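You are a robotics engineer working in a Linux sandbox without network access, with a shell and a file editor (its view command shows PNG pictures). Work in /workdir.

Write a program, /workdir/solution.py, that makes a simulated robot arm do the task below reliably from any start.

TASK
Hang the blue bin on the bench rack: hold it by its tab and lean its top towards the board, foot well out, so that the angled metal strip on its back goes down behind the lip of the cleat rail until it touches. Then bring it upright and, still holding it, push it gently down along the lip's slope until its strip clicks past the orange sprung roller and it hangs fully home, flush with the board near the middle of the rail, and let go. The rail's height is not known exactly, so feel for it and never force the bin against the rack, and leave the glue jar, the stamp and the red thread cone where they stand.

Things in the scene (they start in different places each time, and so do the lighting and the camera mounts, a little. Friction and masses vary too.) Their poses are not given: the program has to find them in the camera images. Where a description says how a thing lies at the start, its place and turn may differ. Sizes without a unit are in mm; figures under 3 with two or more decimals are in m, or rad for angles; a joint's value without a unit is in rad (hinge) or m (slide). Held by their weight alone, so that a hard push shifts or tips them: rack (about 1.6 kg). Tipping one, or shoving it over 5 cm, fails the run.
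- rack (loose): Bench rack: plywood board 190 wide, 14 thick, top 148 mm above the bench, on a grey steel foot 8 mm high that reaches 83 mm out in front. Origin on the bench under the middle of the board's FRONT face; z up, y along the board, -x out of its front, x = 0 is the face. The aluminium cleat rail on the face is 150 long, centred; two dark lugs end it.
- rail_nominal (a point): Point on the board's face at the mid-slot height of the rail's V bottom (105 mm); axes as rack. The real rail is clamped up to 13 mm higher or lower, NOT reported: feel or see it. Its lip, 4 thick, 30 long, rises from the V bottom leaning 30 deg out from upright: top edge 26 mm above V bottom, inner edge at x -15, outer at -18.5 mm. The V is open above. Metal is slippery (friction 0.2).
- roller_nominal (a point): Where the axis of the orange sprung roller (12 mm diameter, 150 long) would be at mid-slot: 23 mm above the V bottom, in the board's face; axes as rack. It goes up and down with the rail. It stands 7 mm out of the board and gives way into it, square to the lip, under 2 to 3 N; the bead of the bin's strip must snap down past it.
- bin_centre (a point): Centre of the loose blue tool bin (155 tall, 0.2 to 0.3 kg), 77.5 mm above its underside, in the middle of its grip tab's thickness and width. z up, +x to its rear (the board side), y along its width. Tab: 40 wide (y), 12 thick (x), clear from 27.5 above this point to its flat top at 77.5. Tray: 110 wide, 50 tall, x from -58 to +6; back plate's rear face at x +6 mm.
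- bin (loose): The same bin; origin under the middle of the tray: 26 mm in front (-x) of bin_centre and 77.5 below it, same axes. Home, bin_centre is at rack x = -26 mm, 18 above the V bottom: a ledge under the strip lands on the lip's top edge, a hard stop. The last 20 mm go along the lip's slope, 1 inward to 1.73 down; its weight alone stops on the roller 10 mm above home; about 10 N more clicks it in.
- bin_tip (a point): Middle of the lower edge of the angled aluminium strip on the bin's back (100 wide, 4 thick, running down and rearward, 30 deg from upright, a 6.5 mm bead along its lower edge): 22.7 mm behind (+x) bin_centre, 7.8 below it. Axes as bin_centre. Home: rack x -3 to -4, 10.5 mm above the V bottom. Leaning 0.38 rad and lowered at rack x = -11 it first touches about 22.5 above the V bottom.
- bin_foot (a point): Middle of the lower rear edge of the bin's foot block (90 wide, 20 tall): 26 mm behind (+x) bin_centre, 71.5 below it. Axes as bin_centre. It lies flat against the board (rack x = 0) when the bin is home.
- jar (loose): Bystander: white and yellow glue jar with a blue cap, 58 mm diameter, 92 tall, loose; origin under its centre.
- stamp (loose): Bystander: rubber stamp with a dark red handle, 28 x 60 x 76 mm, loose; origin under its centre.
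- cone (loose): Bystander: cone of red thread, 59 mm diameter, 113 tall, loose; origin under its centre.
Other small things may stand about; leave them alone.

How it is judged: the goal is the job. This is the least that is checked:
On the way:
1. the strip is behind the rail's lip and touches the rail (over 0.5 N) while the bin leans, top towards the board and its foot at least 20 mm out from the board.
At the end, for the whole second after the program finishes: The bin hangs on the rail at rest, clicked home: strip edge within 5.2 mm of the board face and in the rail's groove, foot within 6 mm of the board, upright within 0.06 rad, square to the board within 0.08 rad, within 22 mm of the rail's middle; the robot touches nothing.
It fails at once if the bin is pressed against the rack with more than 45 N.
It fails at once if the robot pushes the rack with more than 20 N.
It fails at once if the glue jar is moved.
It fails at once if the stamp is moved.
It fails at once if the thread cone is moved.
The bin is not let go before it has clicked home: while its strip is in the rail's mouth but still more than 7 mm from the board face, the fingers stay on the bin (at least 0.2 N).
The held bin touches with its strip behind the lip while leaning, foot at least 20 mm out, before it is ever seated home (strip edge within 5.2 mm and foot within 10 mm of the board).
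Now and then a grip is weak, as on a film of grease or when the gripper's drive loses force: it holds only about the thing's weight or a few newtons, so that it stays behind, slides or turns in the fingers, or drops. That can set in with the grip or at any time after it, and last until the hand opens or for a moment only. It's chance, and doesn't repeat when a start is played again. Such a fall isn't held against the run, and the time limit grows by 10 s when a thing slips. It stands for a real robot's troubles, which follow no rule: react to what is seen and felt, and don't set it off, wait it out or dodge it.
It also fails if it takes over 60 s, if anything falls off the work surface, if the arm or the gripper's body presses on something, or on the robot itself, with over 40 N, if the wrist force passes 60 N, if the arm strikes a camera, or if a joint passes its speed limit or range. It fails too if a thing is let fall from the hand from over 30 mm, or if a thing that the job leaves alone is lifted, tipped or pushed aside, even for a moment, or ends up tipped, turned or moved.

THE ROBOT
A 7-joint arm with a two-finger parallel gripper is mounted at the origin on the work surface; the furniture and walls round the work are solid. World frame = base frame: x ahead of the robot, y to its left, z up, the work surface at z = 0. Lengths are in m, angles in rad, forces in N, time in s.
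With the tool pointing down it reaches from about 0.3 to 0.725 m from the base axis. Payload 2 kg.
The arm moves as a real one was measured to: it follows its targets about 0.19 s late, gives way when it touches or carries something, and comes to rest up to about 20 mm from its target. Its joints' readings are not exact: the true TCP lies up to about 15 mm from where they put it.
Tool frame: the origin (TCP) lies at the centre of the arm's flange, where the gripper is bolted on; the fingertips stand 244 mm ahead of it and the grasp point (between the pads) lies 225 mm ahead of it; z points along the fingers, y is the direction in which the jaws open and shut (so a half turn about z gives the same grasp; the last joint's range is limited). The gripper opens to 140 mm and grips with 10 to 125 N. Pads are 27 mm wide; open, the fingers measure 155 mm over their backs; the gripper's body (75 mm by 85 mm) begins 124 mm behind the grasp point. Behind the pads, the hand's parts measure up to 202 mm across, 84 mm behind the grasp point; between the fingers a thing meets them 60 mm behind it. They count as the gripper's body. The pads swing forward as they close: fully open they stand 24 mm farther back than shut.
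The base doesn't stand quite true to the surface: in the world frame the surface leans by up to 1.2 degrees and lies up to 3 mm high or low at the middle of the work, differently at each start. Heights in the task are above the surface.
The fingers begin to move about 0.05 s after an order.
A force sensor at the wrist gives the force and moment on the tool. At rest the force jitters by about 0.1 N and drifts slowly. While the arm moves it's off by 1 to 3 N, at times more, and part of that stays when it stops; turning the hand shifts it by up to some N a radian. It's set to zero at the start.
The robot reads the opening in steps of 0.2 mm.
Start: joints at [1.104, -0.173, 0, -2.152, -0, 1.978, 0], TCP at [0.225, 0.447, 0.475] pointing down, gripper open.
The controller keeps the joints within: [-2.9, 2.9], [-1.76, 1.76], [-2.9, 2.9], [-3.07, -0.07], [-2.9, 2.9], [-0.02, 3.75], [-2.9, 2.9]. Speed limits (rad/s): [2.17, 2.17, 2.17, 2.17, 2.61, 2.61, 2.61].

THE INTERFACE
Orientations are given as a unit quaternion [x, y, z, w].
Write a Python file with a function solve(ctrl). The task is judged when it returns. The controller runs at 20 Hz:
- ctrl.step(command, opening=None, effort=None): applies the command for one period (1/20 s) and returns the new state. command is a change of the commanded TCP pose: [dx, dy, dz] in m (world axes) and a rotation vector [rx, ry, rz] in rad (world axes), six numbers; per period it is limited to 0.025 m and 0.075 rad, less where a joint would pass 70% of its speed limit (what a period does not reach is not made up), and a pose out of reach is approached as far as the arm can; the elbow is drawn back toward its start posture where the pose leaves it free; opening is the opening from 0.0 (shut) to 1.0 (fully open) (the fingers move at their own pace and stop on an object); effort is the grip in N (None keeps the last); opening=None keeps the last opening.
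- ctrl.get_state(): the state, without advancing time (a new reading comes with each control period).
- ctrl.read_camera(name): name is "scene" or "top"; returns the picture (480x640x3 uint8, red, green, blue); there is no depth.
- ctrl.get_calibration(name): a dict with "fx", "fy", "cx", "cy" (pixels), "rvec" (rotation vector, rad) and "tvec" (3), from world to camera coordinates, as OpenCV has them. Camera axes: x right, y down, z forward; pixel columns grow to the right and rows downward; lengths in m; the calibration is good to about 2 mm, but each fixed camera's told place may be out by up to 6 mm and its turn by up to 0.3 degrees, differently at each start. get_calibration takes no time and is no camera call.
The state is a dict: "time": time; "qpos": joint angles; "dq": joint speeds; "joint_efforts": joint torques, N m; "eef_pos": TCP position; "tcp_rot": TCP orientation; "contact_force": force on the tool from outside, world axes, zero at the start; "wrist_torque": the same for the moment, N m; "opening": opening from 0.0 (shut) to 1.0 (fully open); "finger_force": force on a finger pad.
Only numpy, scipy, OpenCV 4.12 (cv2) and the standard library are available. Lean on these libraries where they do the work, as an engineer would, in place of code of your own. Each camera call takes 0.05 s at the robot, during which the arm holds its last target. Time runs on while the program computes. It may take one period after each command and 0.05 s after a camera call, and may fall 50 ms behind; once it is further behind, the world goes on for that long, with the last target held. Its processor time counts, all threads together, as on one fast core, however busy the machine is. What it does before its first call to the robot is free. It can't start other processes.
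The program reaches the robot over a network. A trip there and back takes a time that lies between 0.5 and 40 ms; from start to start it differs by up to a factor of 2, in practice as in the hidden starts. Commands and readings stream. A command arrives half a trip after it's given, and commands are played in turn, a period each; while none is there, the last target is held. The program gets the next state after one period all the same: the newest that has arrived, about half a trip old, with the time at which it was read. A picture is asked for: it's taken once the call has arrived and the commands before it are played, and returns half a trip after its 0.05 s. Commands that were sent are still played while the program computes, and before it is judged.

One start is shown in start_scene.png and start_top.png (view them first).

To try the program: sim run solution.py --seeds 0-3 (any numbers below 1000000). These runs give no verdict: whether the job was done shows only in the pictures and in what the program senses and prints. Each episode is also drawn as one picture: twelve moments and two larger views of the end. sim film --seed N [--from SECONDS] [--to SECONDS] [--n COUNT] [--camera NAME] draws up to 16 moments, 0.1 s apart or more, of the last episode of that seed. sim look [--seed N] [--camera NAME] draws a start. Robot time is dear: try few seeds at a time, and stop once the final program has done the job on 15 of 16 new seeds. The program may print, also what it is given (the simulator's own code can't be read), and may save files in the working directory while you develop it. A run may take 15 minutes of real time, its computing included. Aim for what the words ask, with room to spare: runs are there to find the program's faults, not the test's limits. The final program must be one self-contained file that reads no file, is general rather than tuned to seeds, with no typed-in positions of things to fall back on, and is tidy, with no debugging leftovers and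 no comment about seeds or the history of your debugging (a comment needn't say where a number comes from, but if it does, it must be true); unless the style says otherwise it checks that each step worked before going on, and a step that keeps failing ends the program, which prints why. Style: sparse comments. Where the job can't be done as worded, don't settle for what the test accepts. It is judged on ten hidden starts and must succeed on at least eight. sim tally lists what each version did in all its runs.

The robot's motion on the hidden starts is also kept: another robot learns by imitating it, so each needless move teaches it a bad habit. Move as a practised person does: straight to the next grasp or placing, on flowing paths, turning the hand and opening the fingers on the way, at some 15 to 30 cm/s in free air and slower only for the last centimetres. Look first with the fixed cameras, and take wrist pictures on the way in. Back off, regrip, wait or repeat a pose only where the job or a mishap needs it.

View /workdir/start_scene.png

View /workdir/start_top.png

```bash
cd /workdir; ls -la; sim --help; sim run --help; sim look --help; sim film --help; nproc; python3 -c "import cv2, scipy, numpy; print(cv2.__version__, scipy.__version__, numpy.__version__)"; pip list 2>/dev/null
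```

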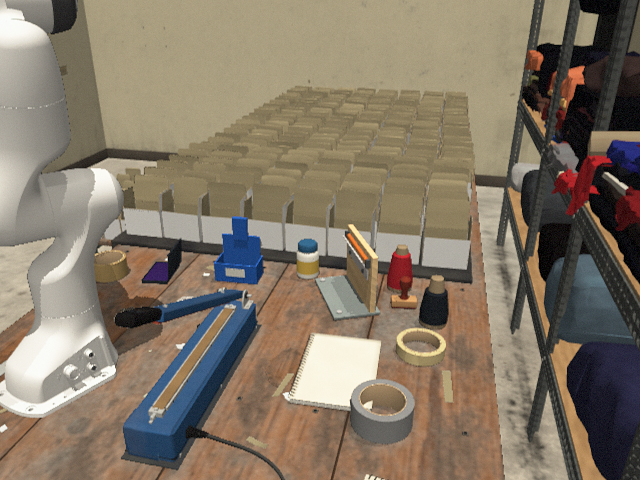

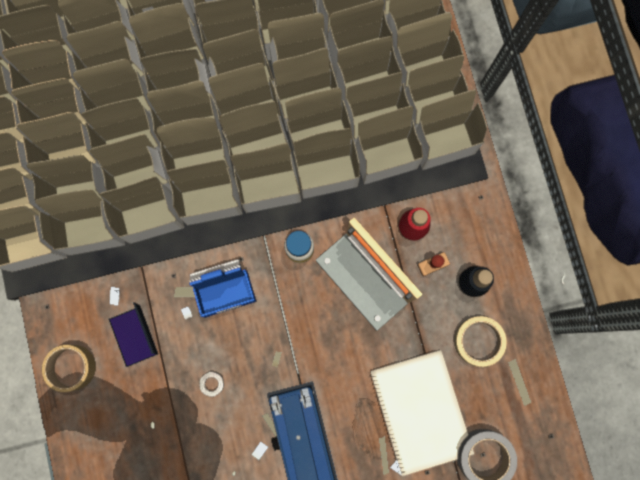

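```text
total 920
drwxr-xr-x  3 agent agent   4096 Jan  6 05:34 .
drwxr-xr-x 23 root  root    4096 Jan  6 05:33 ..
drwxr-xr-x  2 agent agent   4096 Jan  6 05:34 pics
-rw-r--r--  1 agent agent 528074 Jan  1  1970 start_scene.png
-rw-r--r--  1 agent agent 400441 Jan  1  1970 start_top.png
usage: sim [-h] {run,look,film,tally} ...

positional arguments:
  {run,look,film,tally}

options:
  -h, --help            show this help message and exit
usage: sim run [-h] [--seeds SEEDS] [--film] program

positional arguments:
  program

options:
  -h, --help     show this help message and exit
  --seeds SEEDS
  --film
usage: sim look [-h] [--seed SEED] [--camera CAMERA]

options:
  -h, --help       show this help message and exit
  --seed SEED
  --camera CAMERA
usage: sim film [-h] [--seed SEED] [--from START] [--to STOP] [--n N]
                [--camera CAMERA]

options:
  -h, --help       show this help message and exit
  --seed SEED
  --from START
  --to STOP
  --n N
  --camera CAMERA
4
4.12.0 1.16.1 2.3.5
```

```bash
cd /workdir; for s in 0 1 2 3; do sim look --seed $s; done; ls -la pics; sim tally
```

```text
picture: /workdir/pics/look_1.png
picture: /workdir/pics/look_2.png
picture: /workdir/pics/look_3.png
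picture: /workdir/pics/look_4.png
total 2056
drwxr-xr-x 2 agent agent   4096 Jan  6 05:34 .
drwxr-xr-x 3 agent agent   4096 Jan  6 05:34 ..
-rw-r--r-- 1 agent agent 512065 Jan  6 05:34 look_1.png
-rw-r--r-- 1 agent agent 524870 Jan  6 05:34 look_2.png
-rw-r--r-- 1 agent agent 522349 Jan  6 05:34 look_3.png
-rw-r--r-- 1 agent agent 527391 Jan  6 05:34 look_4.png
no runs yet
```

```bash
cd /workdir; for s in 0 1 2 3 4 5 6 7 8 9 10 11; do sim look --seed $s --camera top; done; ls pics; python3 -c "
import cv2,numpy as np
ims=[cv2.imread(f'pics/look_{i}.png') for i in range(1,17)]
print([i.shape for i in ims])
cv2.imwrite('m_scene.png',np.vstack([np.hstack(ims[0:2]),np.hstack(ims[2:4])]))
t=[i[130:420,100:560] for i in ims[4:]]
cv2.imwrite('m_top.png',np.vstack([np.hstack(t[k:k+3]) for k in (0,3,6,9)]))
"
```

View /workdir/m_scene.png

View /workdir/m_top.png

```text
picture: /workdir/pics/look_5.png
picture: /workdir/pics/look_6.png
picture: /workdir/pics/look_7.png
picture: /workdir/pics/look_8.png
picture: /workdir/pics/look_9.png
picture: /workdir/pics/look_10.png
picture: /workdir/pics/look_11.png
picture: /workdir/pics/look_12.png
picture: /workdir/pics/look_13.png
picture: /workdir/pics/look_14.png
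picture: /workdir/pics/look_15.png
picture: /workdir/pics/look_16.png
look_1.png
look_10.png
look_11.png
look_12.png
look_13.png
look_14.png
look_15.png
look_16.png
look_2.png
look_3.png
look_4.png
look_5.png
look_6.png
look_7.png
look_8.png
look_9.png
[(480, 640, 3), (480, 640, 3), (480, 640, 3), (480, 640, 3), (480, 640, 3), (480, 640, 3), (480, 640, 3), (480, 640, 3), (480, 640, 3), (480, 640, 3), (480, 640, 3), (480, 640, 3), (480, 640, 3), (480, 640, 3), (480, 640, 3), (480, 640, 3)]
```

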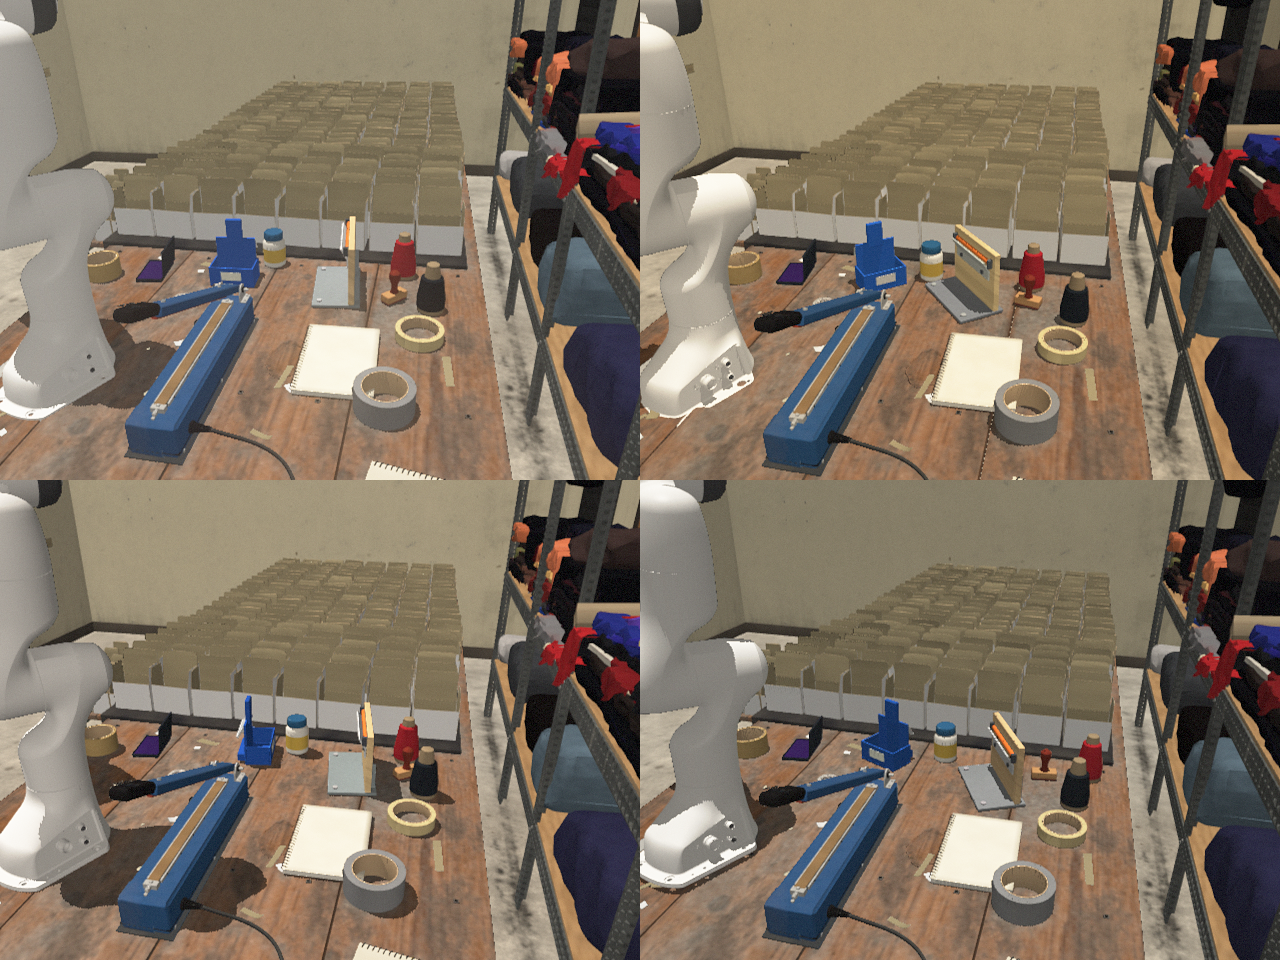

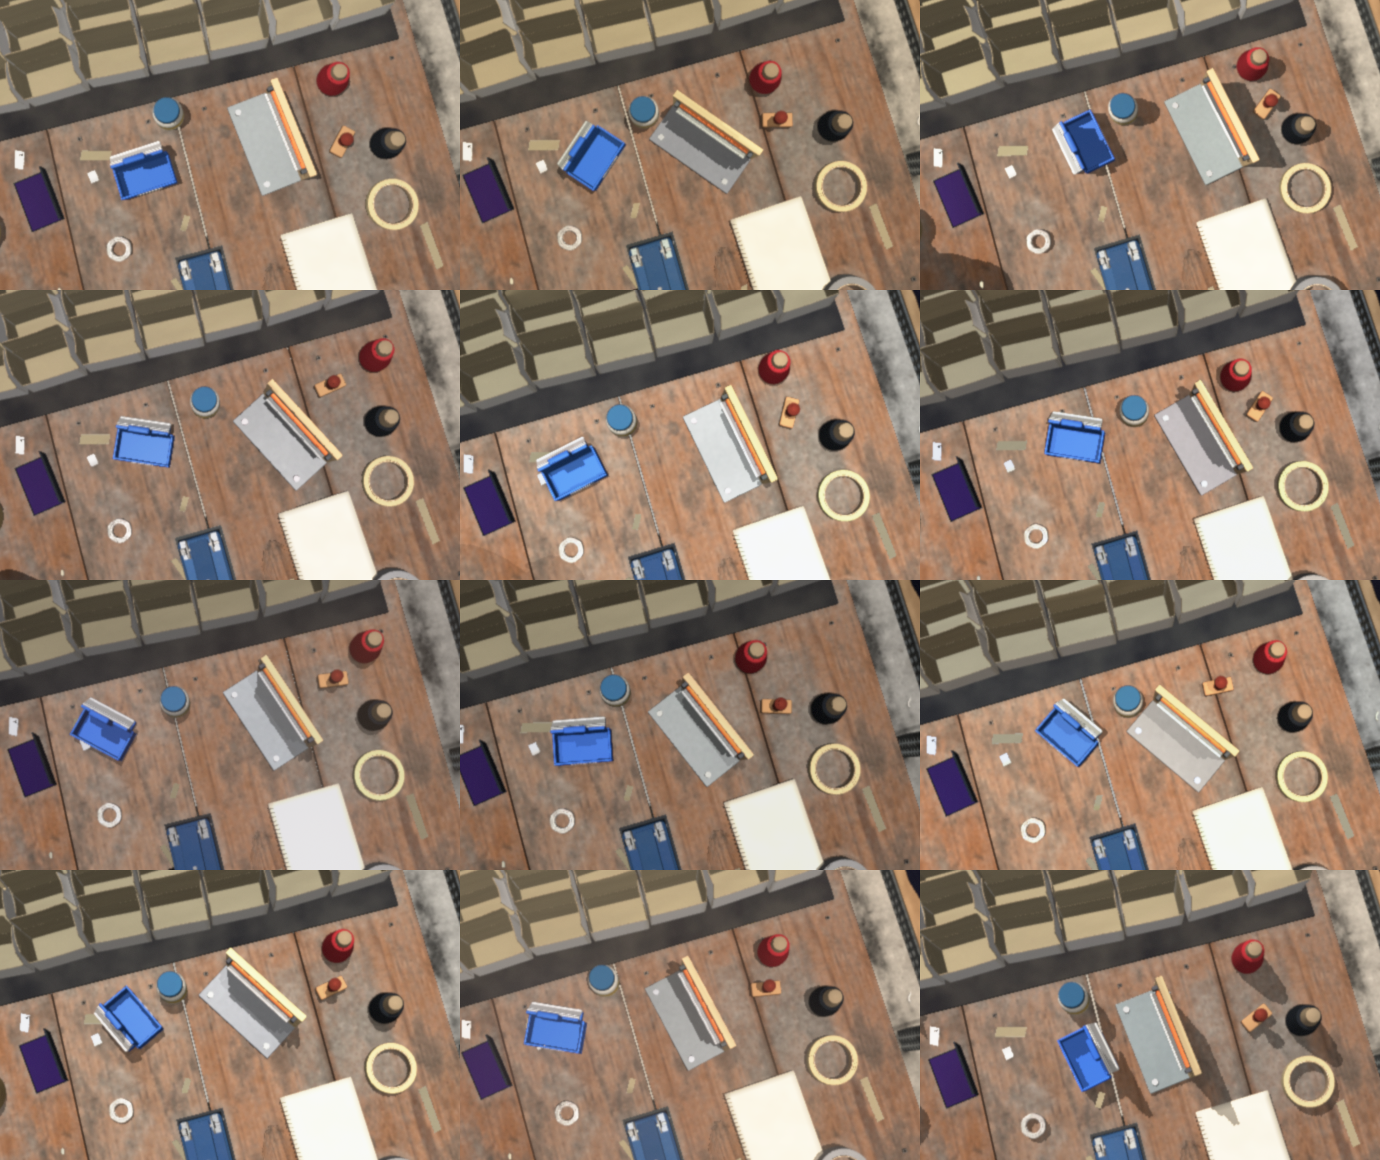

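```bash
cd /workdir; mkdir -p data; cat > cap.py <<'E'
import numpy as np, pickle, os, time
def solve(ctrl):
    d={n:(ctrl.read_camera(n),ctrl.get_calibration(n)) for n in ('scene','top')}
    d['state']=ctrl.get_state()
    k=int(d['top'][0].astype(np.int64).sum())
    pickle.dump(d,open(f'data/cap_{k}.pkl','wb'))
    print(k,d['scene'][1],d['top'][1],d['state'])
E
time sim run cap.py --seeds 0-7; ls data pics
```

```text
seed 0: ran (1.4 s)
  peaks (forces smoothed over 0.04 s; joint_speed as a share of its limit): {'wrist_N': 0.03, 'joint_speed': 0.0}
  printed:
    106335424 {'fx': 549.3690772134792, 'fy': 549.3690772134792, 'cx': 312.29388910543025, 'cy': 243.0280857133195, 'rvec': array([ 1.744787  , -1.11498794,  0.66107233]), 'tvec': array([-0.46285621,  0.24597536,  1.08432256])} {'fx': 699.9842156184635, 'fy': 699.9842156184635, 'cx': 319.5690403061492, 'cy': 245.6844359567524, 'rvec': array([ 2.15178166, -2.1473842 ,  0.13055064]), 'tvec': array([-0.24170757,  0.53434734,  1.35082687])} {'time': 0.1, 'qpos': array([ 1.10400081e+00, -1.70589700e-01,  9.98027968e-06, -2.15258412e+00,
            9.63938154e-06,  1.97838941e+00,  3.42568713e-07]), 'dq': array([-0.00271677,  0.00046519,  0.00200792, -0.00258108,  0.00043071,
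            0.00283738, -0.00180178]), 'joint_efforts': array([ -0.1125085 , -26.50207799,  -0.35361639,  24.16118532,
             0.64457609,   2.61863557,  -0.02966774]), 'eef_pos': array([0.22511529, 0.44672235, 0.47327136]), 'tcp_rot': array([ 0.85147437,  0.52439313, -0.00153666,  0.00094218]), 'contact_force': array([ 0.00694031, -0.12230699,  0.04343639]), 'wrist_torque': array([-0.00499254,  0.00123036, -0.00047965]), 'finger_force': 0.0, 'opening': 0.9999428571428571}
seed 1: ran (1.4 s)
  peaks (forces smoothed over 0.04 s; joint_speed as a share of its limit): {'wrist_N': 0.05, 'joint_speed': 0.0}
  printed:
    102773006 {'fx': 549.3690772134792, 'fy': 549.3690772134792, 'cx': 312.29388910543025, 'cy': 243.0280857133195, 'rvec': array([ 1.77993652, -1.0985593 ,  0.67366387]), 'tvec': array([-0.45966617,  0.25010653,  1.06561452])} {'fx': 699.9842156184635, 'fy': 699.9842156184635, 'cx': 319.5690403061492, 'cy': 245.6844359567524, 'rvec': array([ 2.15810539, -2.19918073,  0.10538638]), 'tvec': array([-0.24828579,  0.50582586,  1.36027978])} {'time': 0.1, 'qpos': array([ 1.10401044e+00, -1.70542108e-01, -7.70630948e-06, -2.15256870e+00,
           -1.11973608e-05,  1.97839631e+00, -1.39993219e-05]), 'dq': array([ 8.51169612e-04, -2.24508059e-03, -1.24143395e-03, -7.40401904e-04,
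            3.17972745e-03,  9.31739590e-04, -6.78537506e-07]), 'joint_efforts': array([ -0.39679444, -26.01251053,  -0.65045863,  24.24891518,
             0.6427467 ,   2.64647702,  -0.05551323]), 'eef_pos': array([0.22512495, 0.44672898, 0.47325544]), 'tcp_rot': array([ 0.85147045,  0.52439944, -0.00154321,  0.00095565]), 'contact_force': array([ 0.17691771, -0.0481136 ,  0.08404452]), 'wrist_torque': array([-0.00622466, -0.00514293,  0.00158552]), 'finger_force': 0.0, 'opening': 0.9999428571428571}
seed 2: ran (1.4 s)
  peaks (forces smoothed over 0.04 s; joint_speed as a share of its limit): {'wrist_N': 0.07, 'joint_speed': 0.0}
  printed:
    106248329 {'fx': 549.3690772134792, 'fy': 549.3690772134792, 'cx': 312.29388910543025, 'cy': 243.0280857133195, 'rvec': array([ 1.76588271, -1.08788032,  0.68333524]), 'tvec': array([-0.47088554,  0.22778413,  1.09001982])} {'fx': 699.9842156184635, 'fy': 699.9842156184635, 'cx': 319.5690403061492, 'cy': 245.6844359567524, 'rvec': array([ 2.11228451, -2.17780328,  0.12016973]), 'tvec': array([-0.2367554 ,  0.52599289,  1.37534373])} {'time': 0.1, 'qpos': array([ 1.10398176e+00, -1.70607893e-01, -9.03600940e-07, -2.15261448e+00,
           -1.32263068e-06,  1.97840675e+00, -4.21230985e-06]), 'dq': array([ 0.000657  , -0.00012831, -0.00199998, -0.00078217, -0.00049663,
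           -0.0008397 ,  0.00010762]), 'joint_efforts': array([ -0.1007809 , -26.63256308,  -0.28116011,  24.11805744,
             0.65211918,   2.59468994,  -0.03157471]), 'eef_pos': array([0.22512661, 0.44670958, 0.47326763]), 'tcp_rot': array([ 0.85147984,  0.52438425, -0.00153232,  0.0009443 ]), 'contact_force': array([ 0.05481359, -0.0656745 , -0.0881858 ]), 'wrist_torque': array([ 0.00029182, -0.00086154,  0.00333564]), 'finger_force': 0.0, 'opening': 0.9999428571428571}
seed 3: ran (1.4 s)
  peaks (forces smoothed over 0.04 s; joint_speed as a share of its limit): {'wrist_N': 0.08, 'joint_speed': 0.0}
  printed:
    103584675 {'fx': 549.3690772134792, 'fy': 549.3690772134792, 'cx': 312.29388910543025, 'cy': 243.0280857133195, 'rvec': array([ 1.78188783, -1.038012  ,  0.71079615]), 'tvec': array([-0.45734786,  0.21819504,  1.07909546])} {'fx': 699.9842156184635, 'fy': 699.9842156184635, 'cx': 319.5690403061492, 'cy': 245.6844359567524, 'rvec': array([ 2.13403461, -2.16190501,  0.13377744]), 'tvec': array([-0.24647634,  0.51649159,  1.36317248])} {'time': 0.1, 'qpos': array([ 1.10400875e+00, -1.70605469e-01, -4.49255818e-06, -2.15259704e+00,
           -5.28131212e-06,  1.97840520e+00, -2.71913725e-06]), 'dq': array([ 4.18555846e-03,  5.53411050e-04,  3.66802964e-04,  1.73108646e-05,
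           -3.67741410e-03, -1.54879034e-03,  3.77636974e-03]), 'joint_efforts': array([  0.38497106, -26.65282613,   0.26499318,  24.08474846,
             0.6642195 ,   2.58610522,  -0.08987136]), 'eef_pos': array([0.22511796, 0.44671775, 0.47327452]), 'tcp_rot': array([ 0.85147368,  0.52439428, -0.00152579,  0.00094207]), 'contact_force': array([-0.11604989, -0.01295678,  0.03267036]), 'wrist_torque': array([ 0.00148548, -0.0041148 , -0.000971  ]), 'finger_force': 0.0, 'opening': 0.9999428571428571}
seed 4: ran (1.4 s)
  peaks (forces smoothed over 0.04 s; joint_speed as a share of its limit): {'wrist_N': 0.04, 'joint_speed': 0.0}
  printed:
    109032915 {'fx': 549.3690772134792, 'fy': 549.3690772134792, 'cx': 312.29388910543025, 'cy': 243.0280857133195, 'rvec': array([ 1.8023564 , -1.10843804,  0.68034769]), 'tvec': array([-0.46478893,  0.24002351,  1.07921469])} {'fx': 699.9842156184635, 'fy': 699.9842156184635, 'cx': 319.5690403061492, 'cy': 245.6844359567524, 'rvec': array([ 2.12868763, -2.19824514,  0.14270667]), 'tvec': array([-0.2451166 ,  0.54689464,  1.34224422])} {'time': 0.1, 'qpos': array([ 1.10399384e+00, -1.70530388e-01,  2.14436675e-06, -2.15257000e+00,
            4.68415657e-06,  1.97841760e+00,  4.52156617e-06]), 'dq': array([-0.00023899, -0.00069156,  0.00171487,  0.00151103,  0.00256777,
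           -0.00070148,  0.00427007]), 'joint_efforts': array([-2.47450951e-01, -2.60132742e+01, -4.85335886e-01,  2.42513778e+01,
            6.58809098e-01,  2.64725820e+00, -1.44904649e-02]), 'eef_pos': array([0.22512859, 0.44673128, 0.47325083]), 'tcp_rot': array([ 0.85147878,  0.52438593, -0.00154306,  0.000948  ]), 'contact_force': array([-0.05589832, -0.05429824, -0.01025702]), 'wrist_torque': array([-0.0005351 , -0.00323978, -0.00342039]), 'finger_force': 0.0, 'opening': 0.9999428571428571}
seed 5: ran (1.4 s)
  peaks (forces smoothed over 0.04 s; joint_speed as a share of its limit): {'wrist_N': 0.04, 'joint_speed': 0.0}
  printed:
    103726225 {'fx': 549.3690772134792, 'fy': 549.3690772134792, 'cx': 312.29388910543025, 'cy': 243.0280857133195, 'rvec': array([ 1.73216508, -1.09685812,  0.68254356]), 'tvec': array([-0.45245113,  0.2669165 ,  1.05879351])} {'fx': 699.9842156184635, 'fy': 699.9842156184635, 'cx': 319.5690403061492, 'cy': 245.6844359567524, 'rvec': array([ 2.12075168, -2.16543815,  0.13276167]), 'tvec': array([-0.24565058,  0.52965485,  1.36925006])} {'time': 0.1, 'qpos': array([ 1.10400497e+00, -1.70613111e-01,  7.16900842e-06, -2.15261023e+00,
           -7.22133091e-07,  1.97840136e+00, -2.35798642e-06]), 'dq': array([-0.00077191, -0.00025368, -0.00116785, -0.00257072,  0.00029993,
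           -0.00140124,  0.00271882]), 'joint_efforts': array([ -0.18580692, -26.64081114,  -0.42811769,  24.11635617,
             0.62751837,   2.58820771,  -0.03327927]), 'eef_pos': array([0.22511224, 0.44671623, 0.47327177]), 'tcp_rot': array([ 0.85147222,  0.52439663, -0.00153036,  0.0009436 ]), 'contact_force': array([ 0.05872187,  0.05014992, -0.08921794]), 'wrist_torque': array([ 0.00086426, -0.00195586,  0.00581325]), 'finger_force': 0.0, 'opening': 0.9999428571428571}
seed 6: ran (1.4 s)
  peaks (forces smoothed over 0.04 s; joint_speed as a share of its limit): {'wrist_N': 0.06, 'joint_speed': 0.0}
  printed:
    94935822 {'fx': 549.3690772134792, 'fy': 549.3690772134792, 'cx': 312.29388910543025, 'cy': 243.0280857133195, 'rvec': array([ 1.76720749, -1.11831748,  0.66343142]), 'tvec': array([-0.45158399,  0.27723285,  1.07068345])} {'fx': 699.9842156184635, 'fy': 699.9842156184635, 'cx': 319.5690403061492, 'cy': 245.6844359567524, 'rvec': array([ 2.18684564, -2.13626163,  0.11130788]), 'tvec': array([-0.27433356,  0.50703716,  1.38588005])} {'time': 0.1, 'qpos': array([ 1.10400240e+00, -1.70542969e-01,  3.79916705e-06, -2.15258076e+00,
            2.82077605e-06,  1.97841462e+00,  2.44605635e-06]), 'dq': array([-0.0038305 ,  0.00082134,  0.00103911, -0.0004782 ,  0.00087227,
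           -0.00072849,  0.00196927]), 'joint_efforts': array([ -0.41333659, -26.14769708,  -0.62808302,  24.21395984,
             0.60197834,   2.63702501,  -0.07876504]), 'eef_pos': array([0.22512227, 0.4467299 , 0.47325178]), 'tcp_rot': array([ 0.85147537,  0.52439146, -0.00154303,  0.00094916]), 'contact_force': array([-0.022885  , -0.11437169,  0.12443353]), 'wrist_torque': array([ 0.00159657, -0.00882733, -0.00215686]), 'finger_force': 0.0, 'opening': 0.9999428571428571}
seed 7: ran (1.4 s)
  peaks (forces smoothed over 0.04 s; joint_speed as a share of its limit): {'wrist_N': 0.04, 'joint_speed': 0.0}
  printed:
    90521981 {'fx': 549.3690772134792, 'fy': 549.3690772134792, 'cx': 312.29388910543025, 'cy': 243.0280857133195, 'rvec': array([ 1.71809261, -1.09817496,  0.69738279]), 'tvec': array([-0.46983628,  0.25729234,  1.07615492])} {'fx': 699.9842156184635, 'fy': 699.9842156184635, 'cx': 319.5690403061492, 'cy': 245.6844359567524, 'rvec': array([ 2.14615167, -2.17922689,  0.14408079]), 'tvec': array([-0.26980767,  0.51450838,  1.34054569])} {'time': 0.1, 'qpos': array([ 1.10399481e+00, -1.70613378e-01,  1.13903901e-05, -2.15260005e+00,
            6.45712692e-06,  1.97840854e+00,  9.16209966e-06]), 'dq': array([-2.30315387e-04,  2.07501838e-03, -1.00030361e-05, -1.05417921e-03,
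            1.19236059e-03,  3.75214393e-03, -3.20780789e-03]), 'joint_efforts': array([ 1.89455576e-02, -2.67672283e+01, -1.50186894e-01,  2.40881662e+01,
            6.35636613e-01,  2.56127528e+00, -7.28058565e-02]), 'eef_pos': array([0.2251156 , 0.44671747, 0.47327735]), 'tcp_rot': array([ 0.85147758,  0.52438796, -0.00152439,  0.00093648]), 'contact_force': array([ 0.11033613, -0.0680163 , -0.04249799]), 'wrist_torque': array([0.00457015, 0.0007426 , 0.00518437]), 'finger_force': 0.0, 'opening': 0.9999428571428571}
8 run
data:
cap_102773006.pkl
cap_103584675.pkl
cap_103726225.pkl
cap_106248329.pkl
cap_106335424.pkl
cap_109032915.pkl
cap_90521981.pkl
cap_94935822.pkl

pics:
look_1.png
look_10.png
look_11.png
look_12.png
look_13.png
look_14.png
look_15.png
look_16.png
look_2.png
look_3.png
look_4.png
look_5.png
look_6.png
look_7.png
look_8.png
look_9.png

real	0m7.312s
user	0m0.028s
sys	0m0.000s
```

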